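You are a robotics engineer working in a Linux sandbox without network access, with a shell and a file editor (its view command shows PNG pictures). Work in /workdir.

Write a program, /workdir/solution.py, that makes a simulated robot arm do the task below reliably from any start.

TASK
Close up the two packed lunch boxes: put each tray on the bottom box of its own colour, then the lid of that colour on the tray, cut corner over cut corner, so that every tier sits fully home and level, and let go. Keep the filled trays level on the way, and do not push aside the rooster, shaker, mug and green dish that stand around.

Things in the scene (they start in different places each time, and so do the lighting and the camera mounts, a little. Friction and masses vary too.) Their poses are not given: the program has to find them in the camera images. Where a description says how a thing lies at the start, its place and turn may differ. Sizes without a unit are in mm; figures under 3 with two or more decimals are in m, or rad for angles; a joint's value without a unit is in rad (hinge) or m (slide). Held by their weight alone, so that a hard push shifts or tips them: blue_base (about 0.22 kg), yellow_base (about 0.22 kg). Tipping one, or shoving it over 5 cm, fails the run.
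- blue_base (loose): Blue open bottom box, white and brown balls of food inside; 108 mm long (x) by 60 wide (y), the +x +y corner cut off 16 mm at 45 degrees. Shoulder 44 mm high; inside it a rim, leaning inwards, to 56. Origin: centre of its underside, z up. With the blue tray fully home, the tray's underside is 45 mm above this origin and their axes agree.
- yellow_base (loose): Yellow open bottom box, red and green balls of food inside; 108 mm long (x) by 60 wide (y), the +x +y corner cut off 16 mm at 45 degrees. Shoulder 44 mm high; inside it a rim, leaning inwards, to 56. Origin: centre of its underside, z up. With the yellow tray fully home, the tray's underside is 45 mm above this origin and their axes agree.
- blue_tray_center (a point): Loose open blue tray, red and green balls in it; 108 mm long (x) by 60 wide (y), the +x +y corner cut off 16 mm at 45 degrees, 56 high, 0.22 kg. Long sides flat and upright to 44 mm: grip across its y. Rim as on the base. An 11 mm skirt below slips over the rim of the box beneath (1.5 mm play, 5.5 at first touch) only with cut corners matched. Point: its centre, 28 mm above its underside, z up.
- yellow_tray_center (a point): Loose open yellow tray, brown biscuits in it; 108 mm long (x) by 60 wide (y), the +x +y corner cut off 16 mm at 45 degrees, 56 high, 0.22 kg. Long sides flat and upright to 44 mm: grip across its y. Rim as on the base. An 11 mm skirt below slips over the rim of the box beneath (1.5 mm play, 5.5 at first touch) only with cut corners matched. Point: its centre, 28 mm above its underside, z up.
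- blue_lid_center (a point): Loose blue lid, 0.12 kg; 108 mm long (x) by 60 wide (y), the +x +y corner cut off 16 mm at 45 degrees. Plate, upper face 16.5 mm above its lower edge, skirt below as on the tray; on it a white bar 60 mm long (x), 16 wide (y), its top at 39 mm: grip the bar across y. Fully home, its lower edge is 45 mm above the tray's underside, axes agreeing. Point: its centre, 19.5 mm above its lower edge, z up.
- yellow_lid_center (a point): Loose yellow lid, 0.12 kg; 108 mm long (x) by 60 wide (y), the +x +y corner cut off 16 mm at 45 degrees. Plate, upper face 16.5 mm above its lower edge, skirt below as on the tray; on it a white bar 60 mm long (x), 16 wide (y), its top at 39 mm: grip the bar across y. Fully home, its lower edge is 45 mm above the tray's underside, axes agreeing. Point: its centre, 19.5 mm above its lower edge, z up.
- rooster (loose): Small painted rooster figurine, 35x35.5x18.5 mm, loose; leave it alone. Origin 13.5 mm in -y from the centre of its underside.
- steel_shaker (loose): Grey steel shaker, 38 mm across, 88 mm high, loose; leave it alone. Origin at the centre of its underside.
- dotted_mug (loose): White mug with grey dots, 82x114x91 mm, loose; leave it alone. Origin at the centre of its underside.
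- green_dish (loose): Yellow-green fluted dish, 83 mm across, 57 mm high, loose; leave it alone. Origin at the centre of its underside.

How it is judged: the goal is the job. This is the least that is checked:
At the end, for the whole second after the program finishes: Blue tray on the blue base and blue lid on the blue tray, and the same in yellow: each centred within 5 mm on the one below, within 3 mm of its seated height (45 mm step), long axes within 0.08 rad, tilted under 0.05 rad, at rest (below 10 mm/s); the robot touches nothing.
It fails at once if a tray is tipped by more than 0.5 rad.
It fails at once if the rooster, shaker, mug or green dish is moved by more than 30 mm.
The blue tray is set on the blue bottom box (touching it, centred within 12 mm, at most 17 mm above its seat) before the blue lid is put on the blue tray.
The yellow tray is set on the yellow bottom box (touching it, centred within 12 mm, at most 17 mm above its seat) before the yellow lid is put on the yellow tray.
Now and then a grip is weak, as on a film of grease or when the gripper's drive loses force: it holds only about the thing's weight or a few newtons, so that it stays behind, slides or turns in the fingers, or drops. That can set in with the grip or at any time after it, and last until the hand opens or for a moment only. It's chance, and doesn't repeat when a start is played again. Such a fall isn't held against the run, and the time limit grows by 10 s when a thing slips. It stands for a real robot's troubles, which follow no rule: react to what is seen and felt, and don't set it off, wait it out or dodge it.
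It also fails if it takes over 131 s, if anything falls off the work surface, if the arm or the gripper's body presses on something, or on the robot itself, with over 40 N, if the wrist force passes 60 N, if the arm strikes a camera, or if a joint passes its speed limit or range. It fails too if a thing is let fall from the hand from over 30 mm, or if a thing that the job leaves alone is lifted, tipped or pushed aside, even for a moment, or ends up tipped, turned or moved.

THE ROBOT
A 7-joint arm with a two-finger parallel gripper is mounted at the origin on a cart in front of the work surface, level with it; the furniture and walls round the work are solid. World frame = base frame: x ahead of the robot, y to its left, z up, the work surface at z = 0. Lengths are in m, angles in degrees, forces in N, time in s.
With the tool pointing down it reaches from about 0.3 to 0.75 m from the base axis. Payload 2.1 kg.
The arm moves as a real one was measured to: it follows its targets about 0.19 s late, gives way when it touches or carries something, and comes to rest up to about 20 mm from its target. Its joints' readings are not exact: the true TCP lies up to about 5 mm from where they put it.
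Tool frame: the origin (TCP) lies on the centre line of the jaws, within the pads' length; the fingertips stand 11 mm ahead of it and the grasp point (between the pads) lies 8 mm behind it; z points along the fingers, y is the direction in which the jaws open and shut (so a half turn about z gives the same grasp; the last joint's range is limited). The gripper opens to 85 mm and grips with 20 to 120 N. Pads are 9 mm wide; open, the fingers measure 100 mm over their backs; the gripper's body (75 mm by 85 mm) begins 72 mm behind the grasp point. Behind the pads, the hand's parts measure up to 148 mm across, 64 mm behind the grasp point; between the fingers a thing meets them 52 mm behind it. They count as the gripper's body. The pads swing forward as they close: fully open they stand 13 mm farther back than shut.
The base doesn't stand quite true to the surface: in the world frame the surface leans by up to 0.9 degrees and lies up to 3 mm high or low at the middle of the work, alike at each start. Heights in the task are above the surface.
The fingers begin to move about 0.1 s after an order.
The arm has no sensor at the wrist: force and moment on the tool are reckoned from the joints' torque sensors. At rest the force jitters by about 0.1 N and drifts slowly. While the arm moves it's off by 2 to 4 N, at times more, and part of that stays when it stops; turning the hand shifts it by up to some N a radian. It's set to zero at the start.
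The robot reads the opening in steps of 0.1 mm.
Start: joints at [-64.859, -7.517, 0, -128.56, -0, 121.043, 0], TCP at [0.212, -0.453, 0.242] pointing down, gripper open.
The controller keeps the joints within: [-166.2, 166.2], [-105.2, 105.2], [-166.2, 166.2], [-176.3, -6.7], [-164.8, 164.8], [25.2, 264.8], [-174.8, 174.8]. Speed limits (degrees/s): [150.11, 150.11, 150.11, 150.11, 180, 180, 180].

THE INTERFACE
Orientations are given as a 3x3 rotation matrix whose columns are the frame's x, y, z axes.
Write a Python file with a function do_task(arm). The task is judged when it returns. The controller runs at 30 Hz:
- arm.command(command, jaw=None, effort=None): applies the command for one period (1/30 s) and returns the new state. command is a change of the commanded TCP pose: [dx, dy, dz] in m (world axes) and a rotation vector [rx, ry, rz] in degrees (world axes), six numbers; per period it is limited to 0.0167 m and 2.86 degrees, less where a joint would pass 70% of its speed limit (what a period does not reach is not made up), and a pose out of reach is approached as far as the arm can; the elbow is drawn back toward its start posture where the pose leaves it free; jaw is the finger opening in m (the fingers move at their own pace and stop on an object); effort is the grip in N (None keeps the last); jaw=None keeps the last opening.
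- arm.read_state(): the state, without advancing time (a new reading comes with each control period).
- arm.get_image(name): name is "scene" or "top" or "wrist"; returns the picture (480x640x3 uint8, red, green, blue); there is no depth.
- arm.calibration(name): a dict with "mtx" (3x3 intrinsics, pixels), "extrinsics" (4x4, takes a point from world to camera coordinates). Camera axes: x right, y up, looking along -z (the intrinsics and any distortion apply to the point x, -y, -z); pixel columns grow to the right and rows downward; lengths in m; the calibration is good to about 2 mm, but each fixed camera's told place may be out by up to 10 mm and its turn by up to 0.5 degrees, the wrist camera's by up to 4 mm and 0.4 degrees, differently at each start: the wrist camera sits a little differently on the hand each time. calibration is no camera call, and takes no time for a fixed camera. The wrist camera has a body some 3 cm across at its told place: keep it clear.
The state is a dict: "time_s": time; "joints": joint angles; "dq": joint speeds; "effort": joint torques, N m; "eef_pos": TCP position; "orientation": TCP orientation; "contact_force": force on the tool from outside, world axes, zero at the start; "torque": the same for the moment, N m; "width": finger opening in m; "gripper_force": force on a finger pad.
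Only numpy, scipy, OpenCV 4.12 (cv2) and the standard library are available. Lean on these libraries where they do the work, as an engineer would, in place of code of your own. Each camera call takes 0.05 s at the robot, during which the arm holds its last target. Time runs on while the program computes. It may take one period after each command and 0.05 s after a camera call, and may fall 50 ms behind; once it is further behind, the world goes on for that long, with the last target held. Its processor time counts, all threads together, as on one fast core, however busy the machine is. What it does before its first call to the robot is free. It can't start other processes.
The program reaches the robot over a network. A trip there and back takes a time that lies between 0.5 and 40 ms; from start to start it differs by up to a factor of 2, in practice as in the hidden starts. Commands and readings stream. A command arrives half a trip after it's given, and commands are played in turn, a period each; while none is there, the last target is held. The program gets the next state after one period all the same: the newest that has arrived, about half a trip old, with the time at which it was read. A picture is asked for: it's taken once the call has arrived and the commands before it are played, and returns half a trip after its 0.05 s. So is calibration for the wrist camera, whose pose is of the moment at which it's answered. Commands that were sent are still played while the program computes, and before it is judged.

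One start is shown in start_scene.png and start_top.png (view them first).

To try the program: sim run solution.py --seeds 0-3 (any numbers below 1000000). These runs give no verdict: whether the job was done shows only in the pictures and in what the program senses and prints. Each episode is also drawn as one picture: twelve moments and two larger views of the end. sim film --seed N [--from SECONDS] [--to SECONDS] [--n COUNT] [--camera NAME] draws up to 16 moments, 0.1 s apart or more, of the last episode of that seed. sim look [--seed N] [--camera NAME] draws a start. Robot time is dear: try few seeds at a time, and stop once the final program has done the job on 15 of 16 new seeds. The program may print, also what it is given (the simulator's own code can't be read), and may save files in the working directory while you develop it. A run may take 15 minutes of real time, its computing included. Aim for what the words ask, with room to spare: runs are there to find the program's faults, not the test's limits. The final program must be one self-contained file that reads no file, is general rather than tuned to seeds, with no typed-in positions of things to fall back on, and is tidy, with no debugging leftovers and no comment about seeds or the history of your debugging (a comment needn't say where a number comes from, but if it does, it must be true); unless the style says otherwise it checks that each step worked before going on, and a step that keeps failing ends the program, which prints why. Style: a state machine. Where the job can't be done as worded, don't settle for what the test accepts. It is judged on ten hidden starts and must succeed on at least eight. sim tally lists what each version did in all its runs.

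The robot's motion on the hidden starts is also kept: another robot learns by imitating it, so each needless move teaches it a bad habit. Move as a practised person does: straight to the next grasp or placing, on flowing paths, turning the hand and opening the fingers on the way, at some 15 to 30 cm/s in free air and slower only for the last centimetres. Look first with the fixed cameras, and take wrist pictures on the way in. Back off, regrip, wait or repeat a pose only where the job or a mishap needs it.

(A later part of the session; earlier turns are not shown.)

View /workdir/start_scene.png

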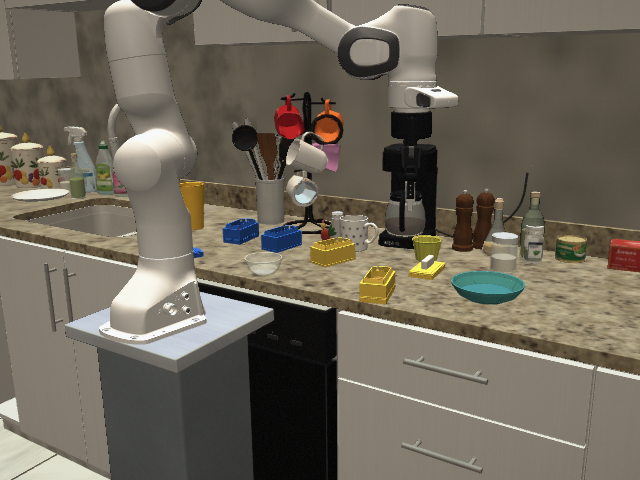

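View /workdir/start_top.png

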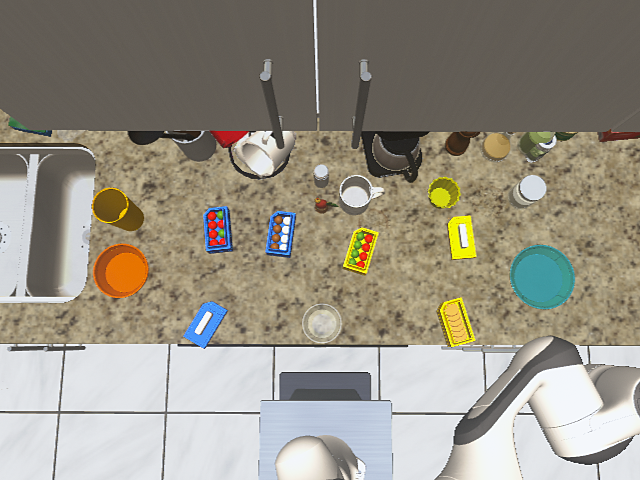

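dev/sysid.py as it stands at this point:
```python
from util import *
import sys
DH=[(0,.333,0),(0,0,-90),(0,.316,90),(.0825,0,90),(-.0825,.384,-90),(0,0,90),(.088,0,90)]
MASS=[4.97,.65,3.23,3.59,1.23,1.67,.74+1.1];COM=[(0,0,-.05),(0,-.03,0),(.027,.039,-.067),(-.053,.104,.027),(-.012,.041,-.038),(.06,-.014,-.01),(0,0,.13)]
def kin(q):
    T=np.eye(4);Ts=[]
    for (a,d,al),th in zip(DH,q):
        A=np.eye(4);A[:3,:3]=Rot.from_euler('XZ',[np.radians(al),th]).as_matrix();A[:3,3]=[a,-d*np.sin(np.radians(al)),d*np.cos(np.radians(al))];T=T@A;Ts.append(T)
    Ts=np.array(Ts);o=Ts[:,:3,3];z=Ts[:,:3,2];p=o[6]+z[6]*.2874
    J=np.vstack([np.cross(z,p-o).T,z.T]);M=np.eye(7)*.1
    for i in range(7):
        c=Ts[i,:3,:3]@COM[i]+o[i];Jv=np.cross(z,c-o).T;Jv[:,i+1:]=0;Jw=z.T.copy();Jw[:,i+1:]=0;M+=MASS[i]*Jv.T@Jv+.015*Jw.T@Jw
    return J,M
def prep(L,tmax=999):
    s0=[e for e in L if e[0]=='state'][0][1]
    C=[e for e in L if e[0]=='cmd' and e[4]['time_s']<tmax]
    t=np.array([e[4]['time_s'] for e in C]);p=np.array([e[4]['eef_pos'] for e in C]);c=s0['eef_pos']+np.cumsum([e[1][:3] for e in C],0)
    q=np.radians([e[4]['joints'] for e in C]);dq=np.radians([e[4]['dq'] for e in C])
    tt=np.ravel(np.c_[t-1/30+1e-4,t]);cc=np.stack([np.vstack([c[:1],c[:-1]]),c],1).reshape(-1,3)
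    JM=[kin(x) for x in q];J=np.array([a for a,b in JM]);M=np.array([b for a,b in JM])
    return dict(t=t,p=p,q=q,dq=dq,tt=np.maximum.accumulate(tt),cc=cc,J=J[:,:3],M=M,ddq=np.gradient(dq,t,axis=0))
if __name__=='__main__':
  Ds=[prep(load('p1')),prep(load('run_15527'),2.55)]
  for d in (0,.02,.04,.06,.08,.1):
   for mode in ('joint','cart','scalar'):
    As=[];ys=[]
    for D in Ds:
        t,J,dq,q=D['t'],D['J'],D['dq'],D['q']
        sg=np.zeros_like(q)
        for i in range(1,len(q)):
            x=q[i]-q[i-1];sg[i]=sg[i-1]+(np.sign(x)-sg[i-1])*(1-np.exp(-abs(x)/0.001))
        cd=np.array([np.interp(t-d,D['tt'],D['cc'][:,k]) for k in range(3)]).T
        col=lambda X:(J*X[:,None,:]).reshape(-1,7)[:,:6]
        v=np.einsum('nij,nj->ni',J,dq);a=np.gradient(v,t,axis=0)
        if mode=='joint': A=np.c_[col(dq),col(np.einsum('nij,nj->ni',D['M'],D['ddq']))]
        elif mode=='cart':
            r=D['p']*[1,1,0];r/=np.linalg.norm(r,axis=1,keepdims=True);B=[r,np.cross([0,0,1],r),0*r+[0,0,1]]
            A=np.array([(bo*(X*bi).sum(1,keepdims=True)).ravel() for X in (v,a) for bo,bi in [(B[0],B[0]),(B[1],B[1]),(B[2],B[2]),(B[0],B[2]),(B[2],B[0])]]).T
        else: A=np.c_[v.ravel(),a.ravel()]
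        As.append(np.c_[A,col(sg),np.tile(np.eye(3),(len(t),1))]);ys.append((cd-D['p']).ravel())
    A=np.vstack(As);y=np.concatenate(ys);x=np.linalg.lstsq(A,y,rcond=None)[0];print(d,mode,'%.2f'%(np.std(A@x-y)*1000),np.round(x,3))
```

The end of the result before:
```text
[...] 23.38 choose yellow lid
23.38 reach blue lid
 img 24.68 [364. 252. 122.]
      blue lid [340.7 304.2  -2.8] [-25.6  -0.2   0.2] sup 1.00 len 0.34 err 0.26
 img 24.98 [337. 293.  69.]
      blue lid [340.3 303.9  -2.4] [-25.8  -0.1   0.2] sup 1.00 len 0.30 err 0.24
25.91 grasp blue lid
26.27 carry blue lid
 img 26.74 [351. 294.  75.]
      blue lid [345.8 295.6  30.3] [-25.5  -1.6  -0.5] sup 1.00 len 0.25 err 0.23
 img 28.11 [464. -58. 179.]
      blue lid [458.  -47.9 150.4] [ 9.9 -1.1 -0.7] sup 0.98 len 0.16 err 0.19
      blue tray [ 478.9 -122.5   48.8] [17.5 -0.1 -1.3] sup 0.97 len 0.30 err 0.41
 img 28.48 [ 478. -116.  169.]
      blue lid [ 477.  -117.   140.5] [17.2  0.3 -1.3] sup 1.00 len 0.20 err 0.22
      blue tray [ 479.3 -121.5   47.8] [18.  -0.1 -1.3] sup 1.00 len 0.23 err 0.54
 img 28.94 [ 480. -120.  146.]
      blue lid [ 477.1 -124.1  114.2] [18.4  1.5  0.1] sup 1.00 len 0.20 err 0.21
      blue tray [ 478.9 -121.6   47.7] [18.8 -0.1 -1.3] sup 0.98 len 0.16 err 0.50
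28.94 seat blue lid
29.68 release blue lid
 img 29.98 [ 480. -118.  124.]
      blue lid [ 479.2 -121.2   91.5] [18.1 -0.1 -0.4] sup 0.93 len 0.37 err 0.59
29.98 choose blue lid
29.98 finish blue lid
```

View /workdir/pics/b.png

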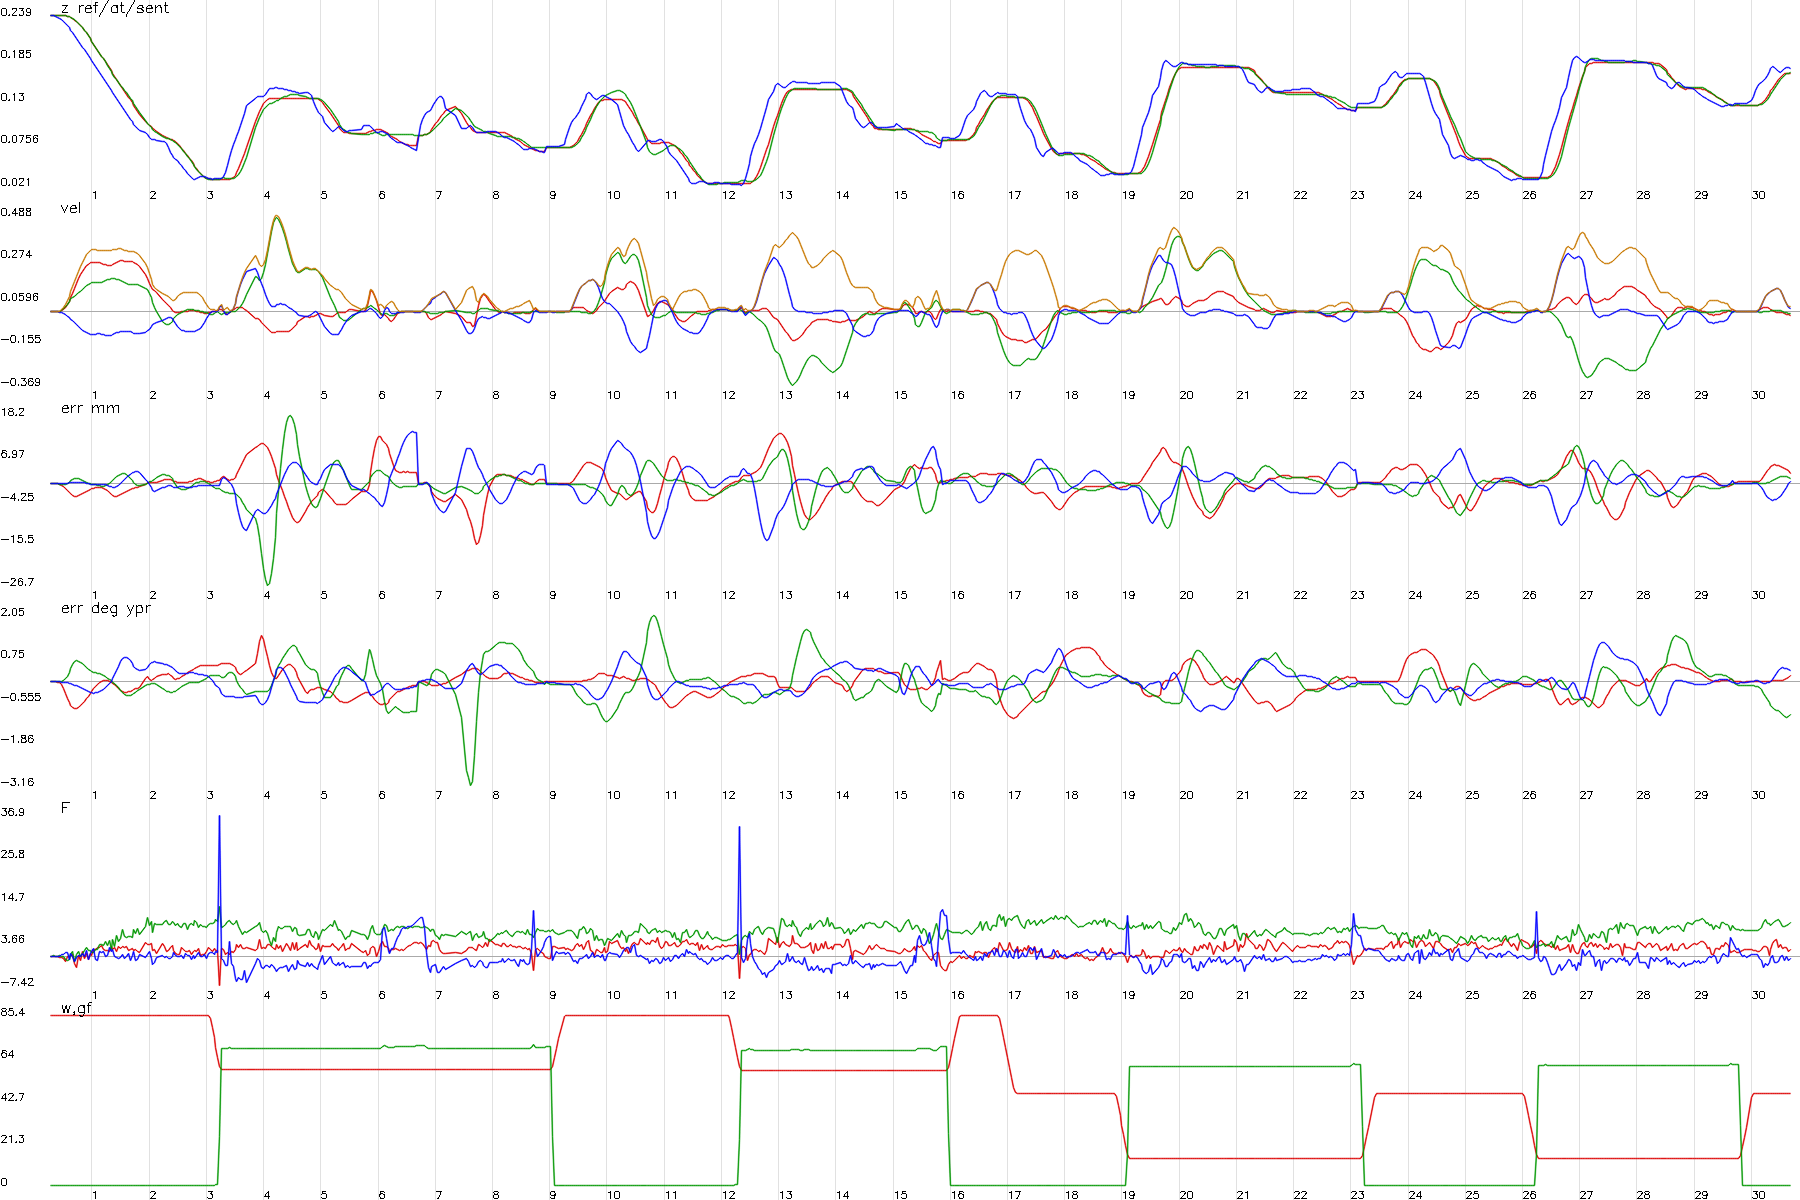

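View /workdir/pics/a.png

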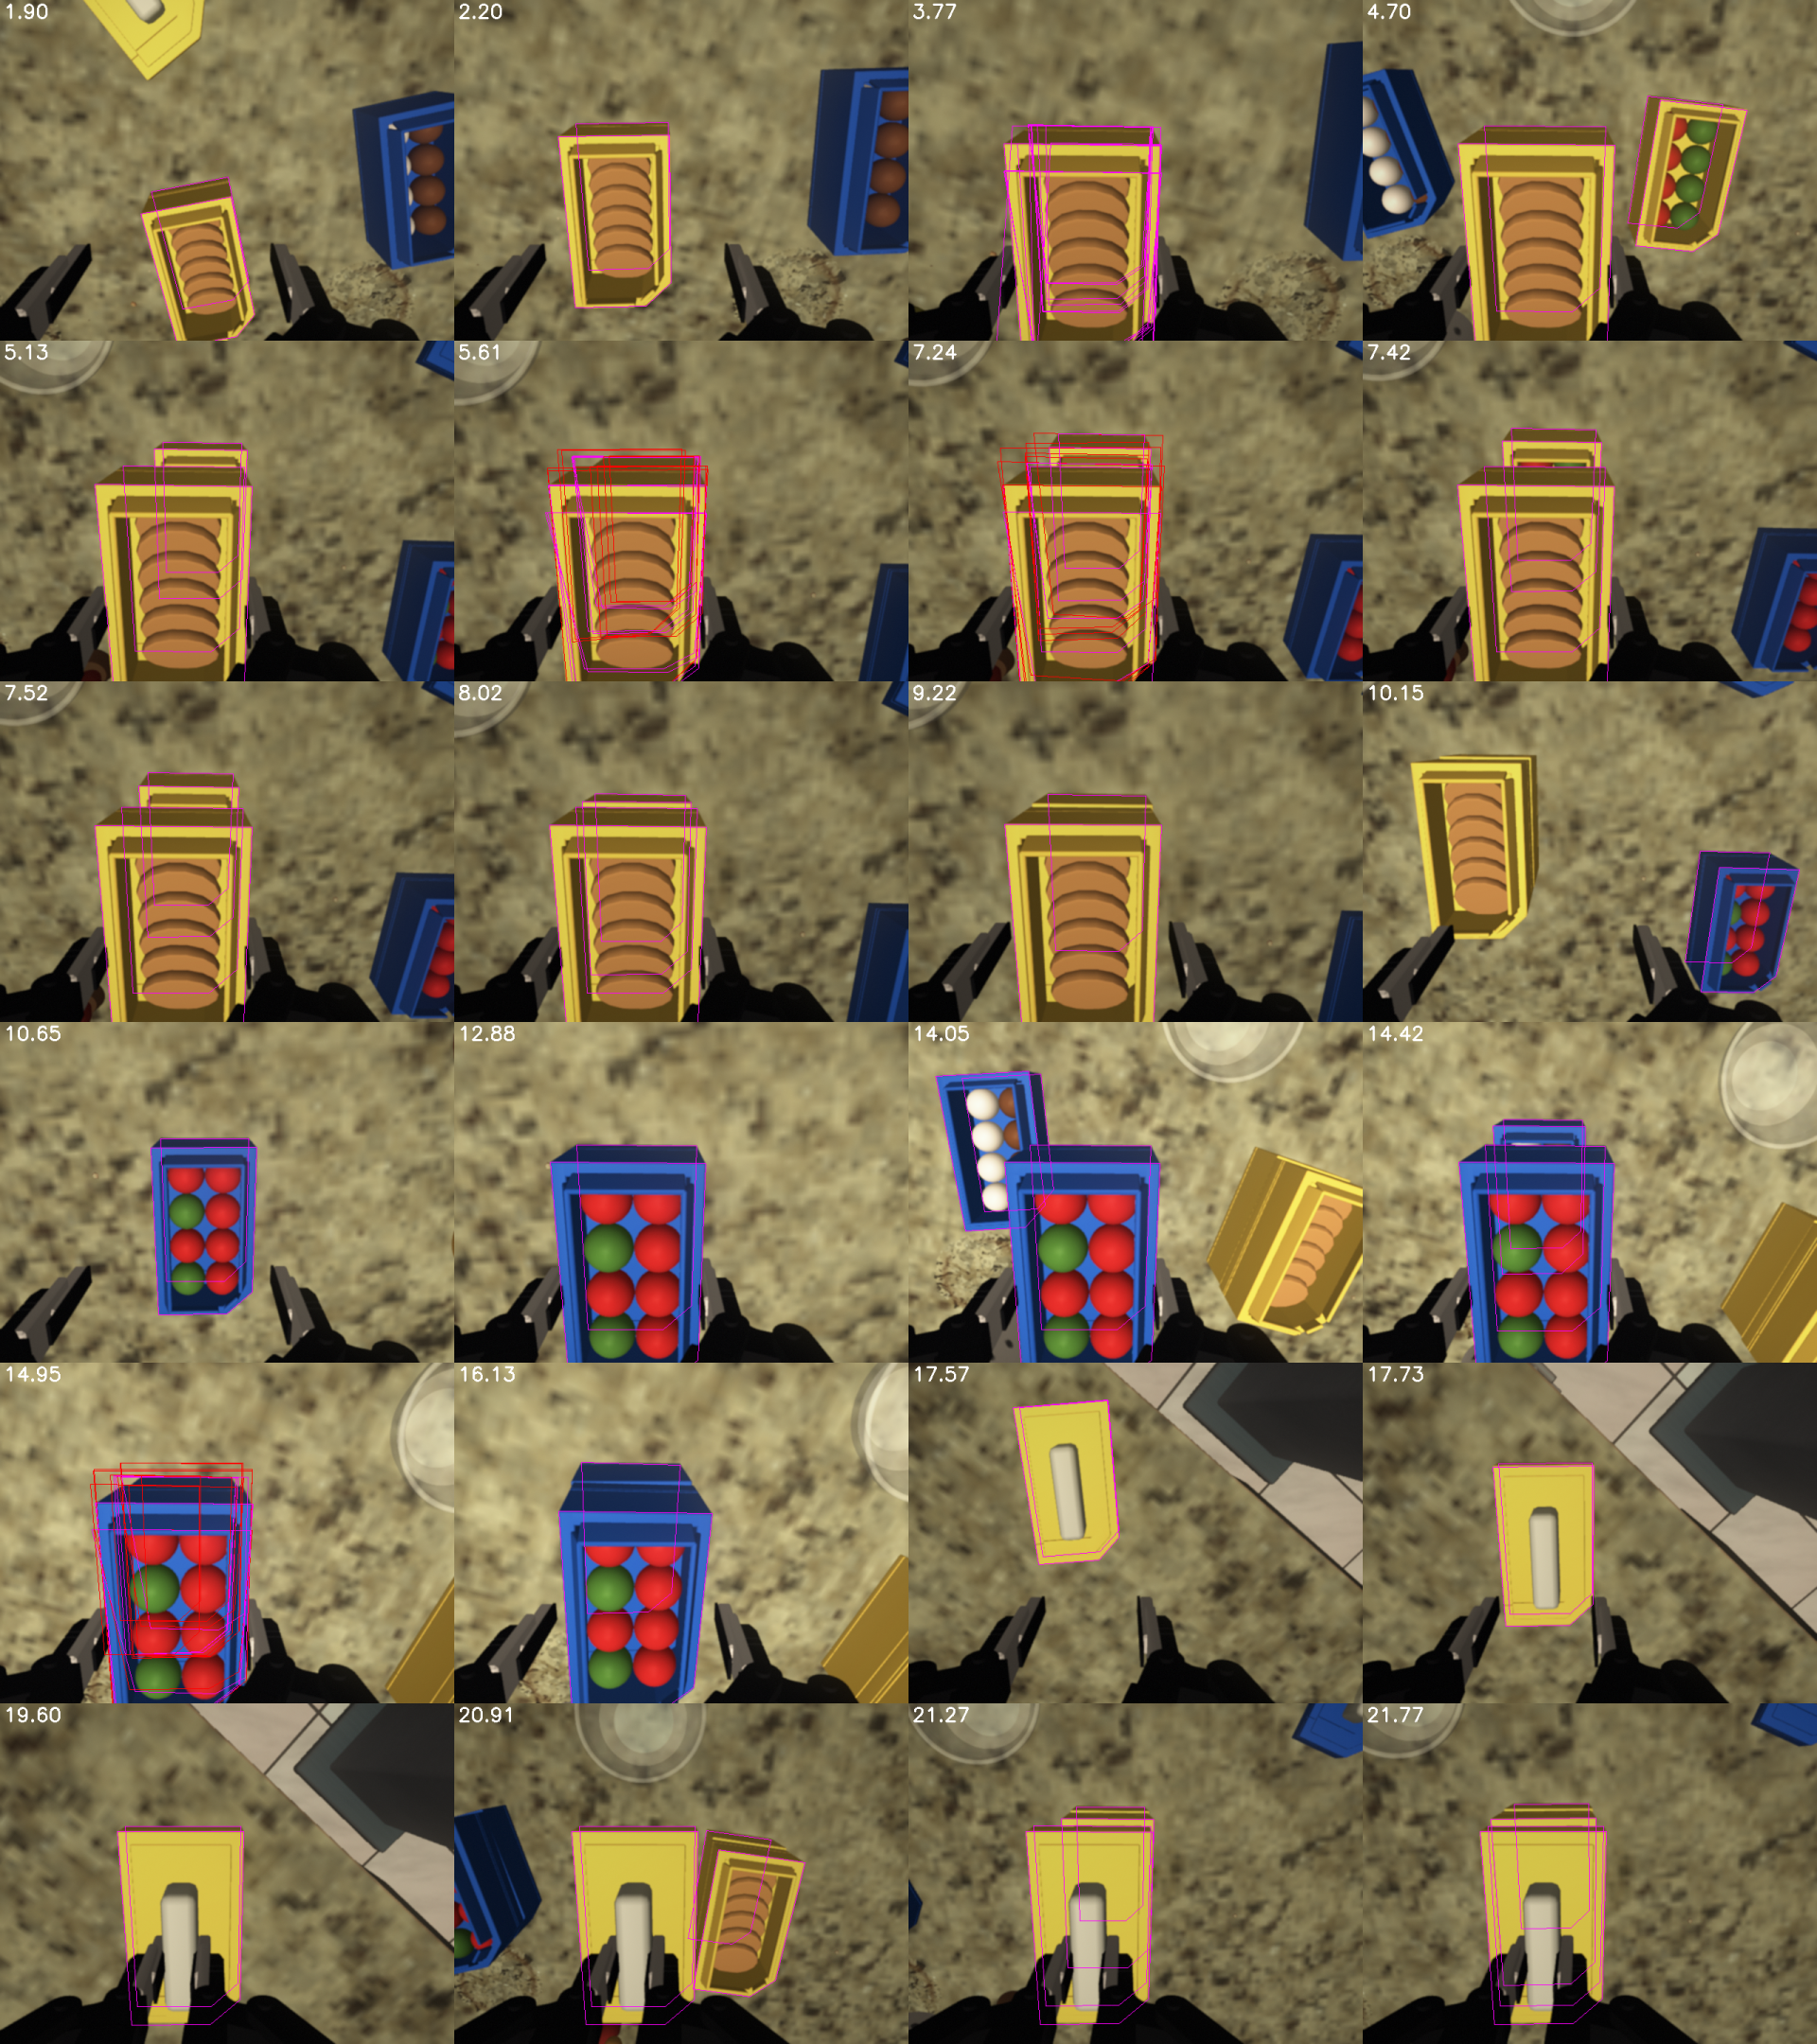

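```bash
cd /workdir; cat > dev/sysid2.py <<'E'
from sysid import *
from scipy.optimize import least_squares
def prep2(L):
    s0=[e for e in L if e[0]=='state'][0][1]
    C=[e for e in L if e[0]=='cmd']
    t=np.array([e[4]['time_s'] for e in C]);p=np.array([e[4]['eef_pos'] for e in C]);c=s0['eef_pos']+np.cumsum([e[1][:3] for e in C],0)
    R=Rot.from_matrix([e[4]['orientation'] for e in C]);Rc=[];r=Rot.from_matrix(s0['orientation'])
    for e in C: r=Rot.from_rotvec(e[1][3:],degrees=True)*r;Rc.append(r)
    F=Rot.from_euler('x',np.pi)
    ec=(Rot.concatenate(Rc)*F).as_euler('ZYX');c=np.c_[c,ec]
    q=np.radians([e[4]['joints'] for e in C]);dq=np.radians([e[4]['dq'] for e in C])
    tt=np.ravel(np.c_[t-1/30+1e-4,t]);cc=np.stack([np.vstack([c[:1],c[:-1]]),c],1).reshape(-1,6)
    JM=[kin(x) for x in q];J=np.array([a for a,b in JM]);M=np.array([b for a,b in JM])
    sg=np.zeros_like(q)
    for i in range(1,len(q)):
        x=q[i]-q[i-1];sg[i]=sg[i-1]+(np.sign(x)-sg[i-1])*(1-np.exp(-abs(x)/0.001))
    Fz=np.array([e[4]['contact_force'][2] for e in C]);w=np.array([e[4]['width'] for e in C]);gf=np.array([e[4]['gripper_force'] for e in C])
    load_=np.where(gf>20,np.where(w>.04,2.2,1.2),0)
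    ok=np.convolve(Fz>2.8,np.ones(9),'same')==0
    return dict(t=t,p=p,R=R,F=F,q=q,dq=dq,tt=np.maximum.accumulate(tt),cc=cc,J=J,M=M,ddq=np.gradient(dq,t,axis=0),sg=sg,load=load_,ok=ok)
def err(D,d):
    cd=np.array([np.interp(D['t']-d,D['tt'],D['cc'][:,k]) for k in range(6)]).T
    return np.c_[cd[:,:3]-D['p'],(Rot.from_euler('ZYX',cd[:,3:])*D['F']*D['R'].inv()).as_rotvec()]
if __name__=='__main__':
    D=prep2(load('run_15740'));J=D['J'];Jt=J.transpose(0,2,1);W=np.r_[1,1,1,.1,.1,.1]*1000
    def model(x):
        Kq,Dq=np.exp(x[:7]),np.exp(x[7:14]);kx=np.repeat(np.exp(x[14:16]),3);dx=np.repeat(np.exp(x[16:18]),3)
        K=np.diag(Kq)+Jt@(kx[:,None]*J);B=np.diag(Dq)+Jt@(dx[:,None]*J)
        tau=np.einsum('nij,nj->ni',B,D['dq'])+np.einsum('nij,nj->ni',D['M']+np.eye(7)*x[32],D['ddq'])+x[18:25]*D['sg']+J[:,2]*D['load'][:,None]
        return np.einsum('nij,nj->ni',J,np.linalg.solve(K,tau[...,None])[...,0])+x[25:31]
    x0=np.r_[np.log([40,30,50,25,35,25,10,4,6,5,5,3,2,1,400,15,37,2]),np.ones(7)*.3,np.zeros(6),.05,0]
    f=lambda x:np.r_[((err(D,x[31])-model(x))*W)[D['ok']].ravel(),(x-x0)[:18]*3]
    print(np.std(f(x0)))
    r=least_squares(f,x0);x=r.x;print(np.exp(x[:18]),x[18:]);E=(err(D,x[31])-model(x))*W;print(E[D['ok']].std(0))
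    plot([('res',D['t'],E[:,:3]),('res',D['t'],E[:,3:])],'b.png')
    for d in (.04,.06,.08,.1):
        e=err(D,d)[:,:3];v=np.einsum('nij,nj->ni',J[:,:3],D['dq']);a=np.gradient(v,D['t'],axis=0)
        r=D['p']*[1,1,0];rad=np.linalg.norm(r,axis=1,keepdims=True);r/=rad;B=np.stack([r,np.cross([0,0,1],r),0*r+[0,0,1]],1)
        e,v,a=[np.einsum('nij,nj->ni',B,X) for X in (e,v,a)]
        for nm,A in (('lin',np.c_[v,a,D['load'],np.ones(len(v))]),('+sgn',np.c_[v,a,D['load'],np.ones(len(v)),np.tanh(v/.01)]),('+rad',np.c_[v,a,D['load'],np.ones(len(v)),np.tanh(v/.01),v*(rad-.5),a*(rad-.5)])):
            X=np.linalg.lstsq(A[D['ok']],e[D['ok']],rcond=None)[0];print(d,nm,(A@X-e)[D['ok']].std(0)*1000)
            if d==.06: print(X.T)
E
python3 dev/sysid2.py
```

```text
5.246458806654167
[277.0424  43.4981 120.6799  17.1215  79.538   42.0023   1.5558  40.53     8.3113  11.7243   7.371   10.1578   6.7751   0.217  279.7122   3.3112  15.9112   0.3914] [ 0.3751  0.8753  0.067   0.3741  1.8356  0.7232  0.0422  0.0017  0.0016  0.0019  0.0016 -0.0099 -0.0008  0.0953 -0.1005]
[2.4129 2.3508 2.2518 1.0378 0.8895 0.6761]
0.04 lin [4.2823 3.6654 4.2991]
0.04 +sgn [4.2122 3.6319 3.7905]
0.04 +rad [3.9613 3.3331 3.7708]
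0.06 lin [3.8837 3.0943 3.2456]
[[ 0.1984 -0.001  -0.052   0.0099 -0.0011  0.0012  0.0004  0.0032]
 [ 0.0007  0.1323  0.0044  0.0014  0.0118 -0.0006  0.0004  0.0013]
 [-0.025  -0.0004  0.1639 -0.0041  0.0006  0.0185  0.0016  0.0013]]
0.06 +sgn [3.8034 3.0747 2.7719]
[[ 0.1863  0.0004 -0.0424  0.0104 -0.001   0.001   0.0003  0.0029  0.0012 -0.0003 -0.0013]
 [-0.0001  0.13    0.0076  0.0014  0.0118 -0.0005  0.0004  0.0013  0.      0.0006 -0.0004]
 [-0.0132 -0.001   0.1366 -0.0052  0.0003  0.0186  0.0018  0.0019 -0.001  -0.0001  0.0035]]
0.06 +rad [3.5959 2.7883 2.7398]
[[ 0.1831 -0.0001 -0.0422  0.0096 -0.001   0.0012  0.0007  0.0028  0.0014 -0.0003 -0.0012  0.0484 -0.0265 -0.1415  0.0495 -0.0138 -0.0184]
 [ 0.0098  0.1266  0.0074  0.0013  0.012  -0.0005  0.0004  0.0014 -0.0004  0.0008 -0.0004 -0.0186 -0.177   0.0148  0.0007  0.0216 -0.0022]
 [-0.0163 -0.0019  0.1356 -0.0055  0.0004  0.0188  0.002   0.0018 -0.0009 -0.      0.0037  0.1254 -0.0159 -0.0335 -0.0066  0.0023 -0.0047]]
0.08 lin [3.6021 2.7226 2.5821]
0.08 +sgn [3.5139 2.7117 2.2268]
0.08 +rad [3.3464 2.4601 2.191 ]
0.1 lin [3.4399 2.6607 2.486 ]
0.1 +sgn [3.3466 2.6557 2.3137]
0.1 +rad [3.2143 2.464  2.2836]
```

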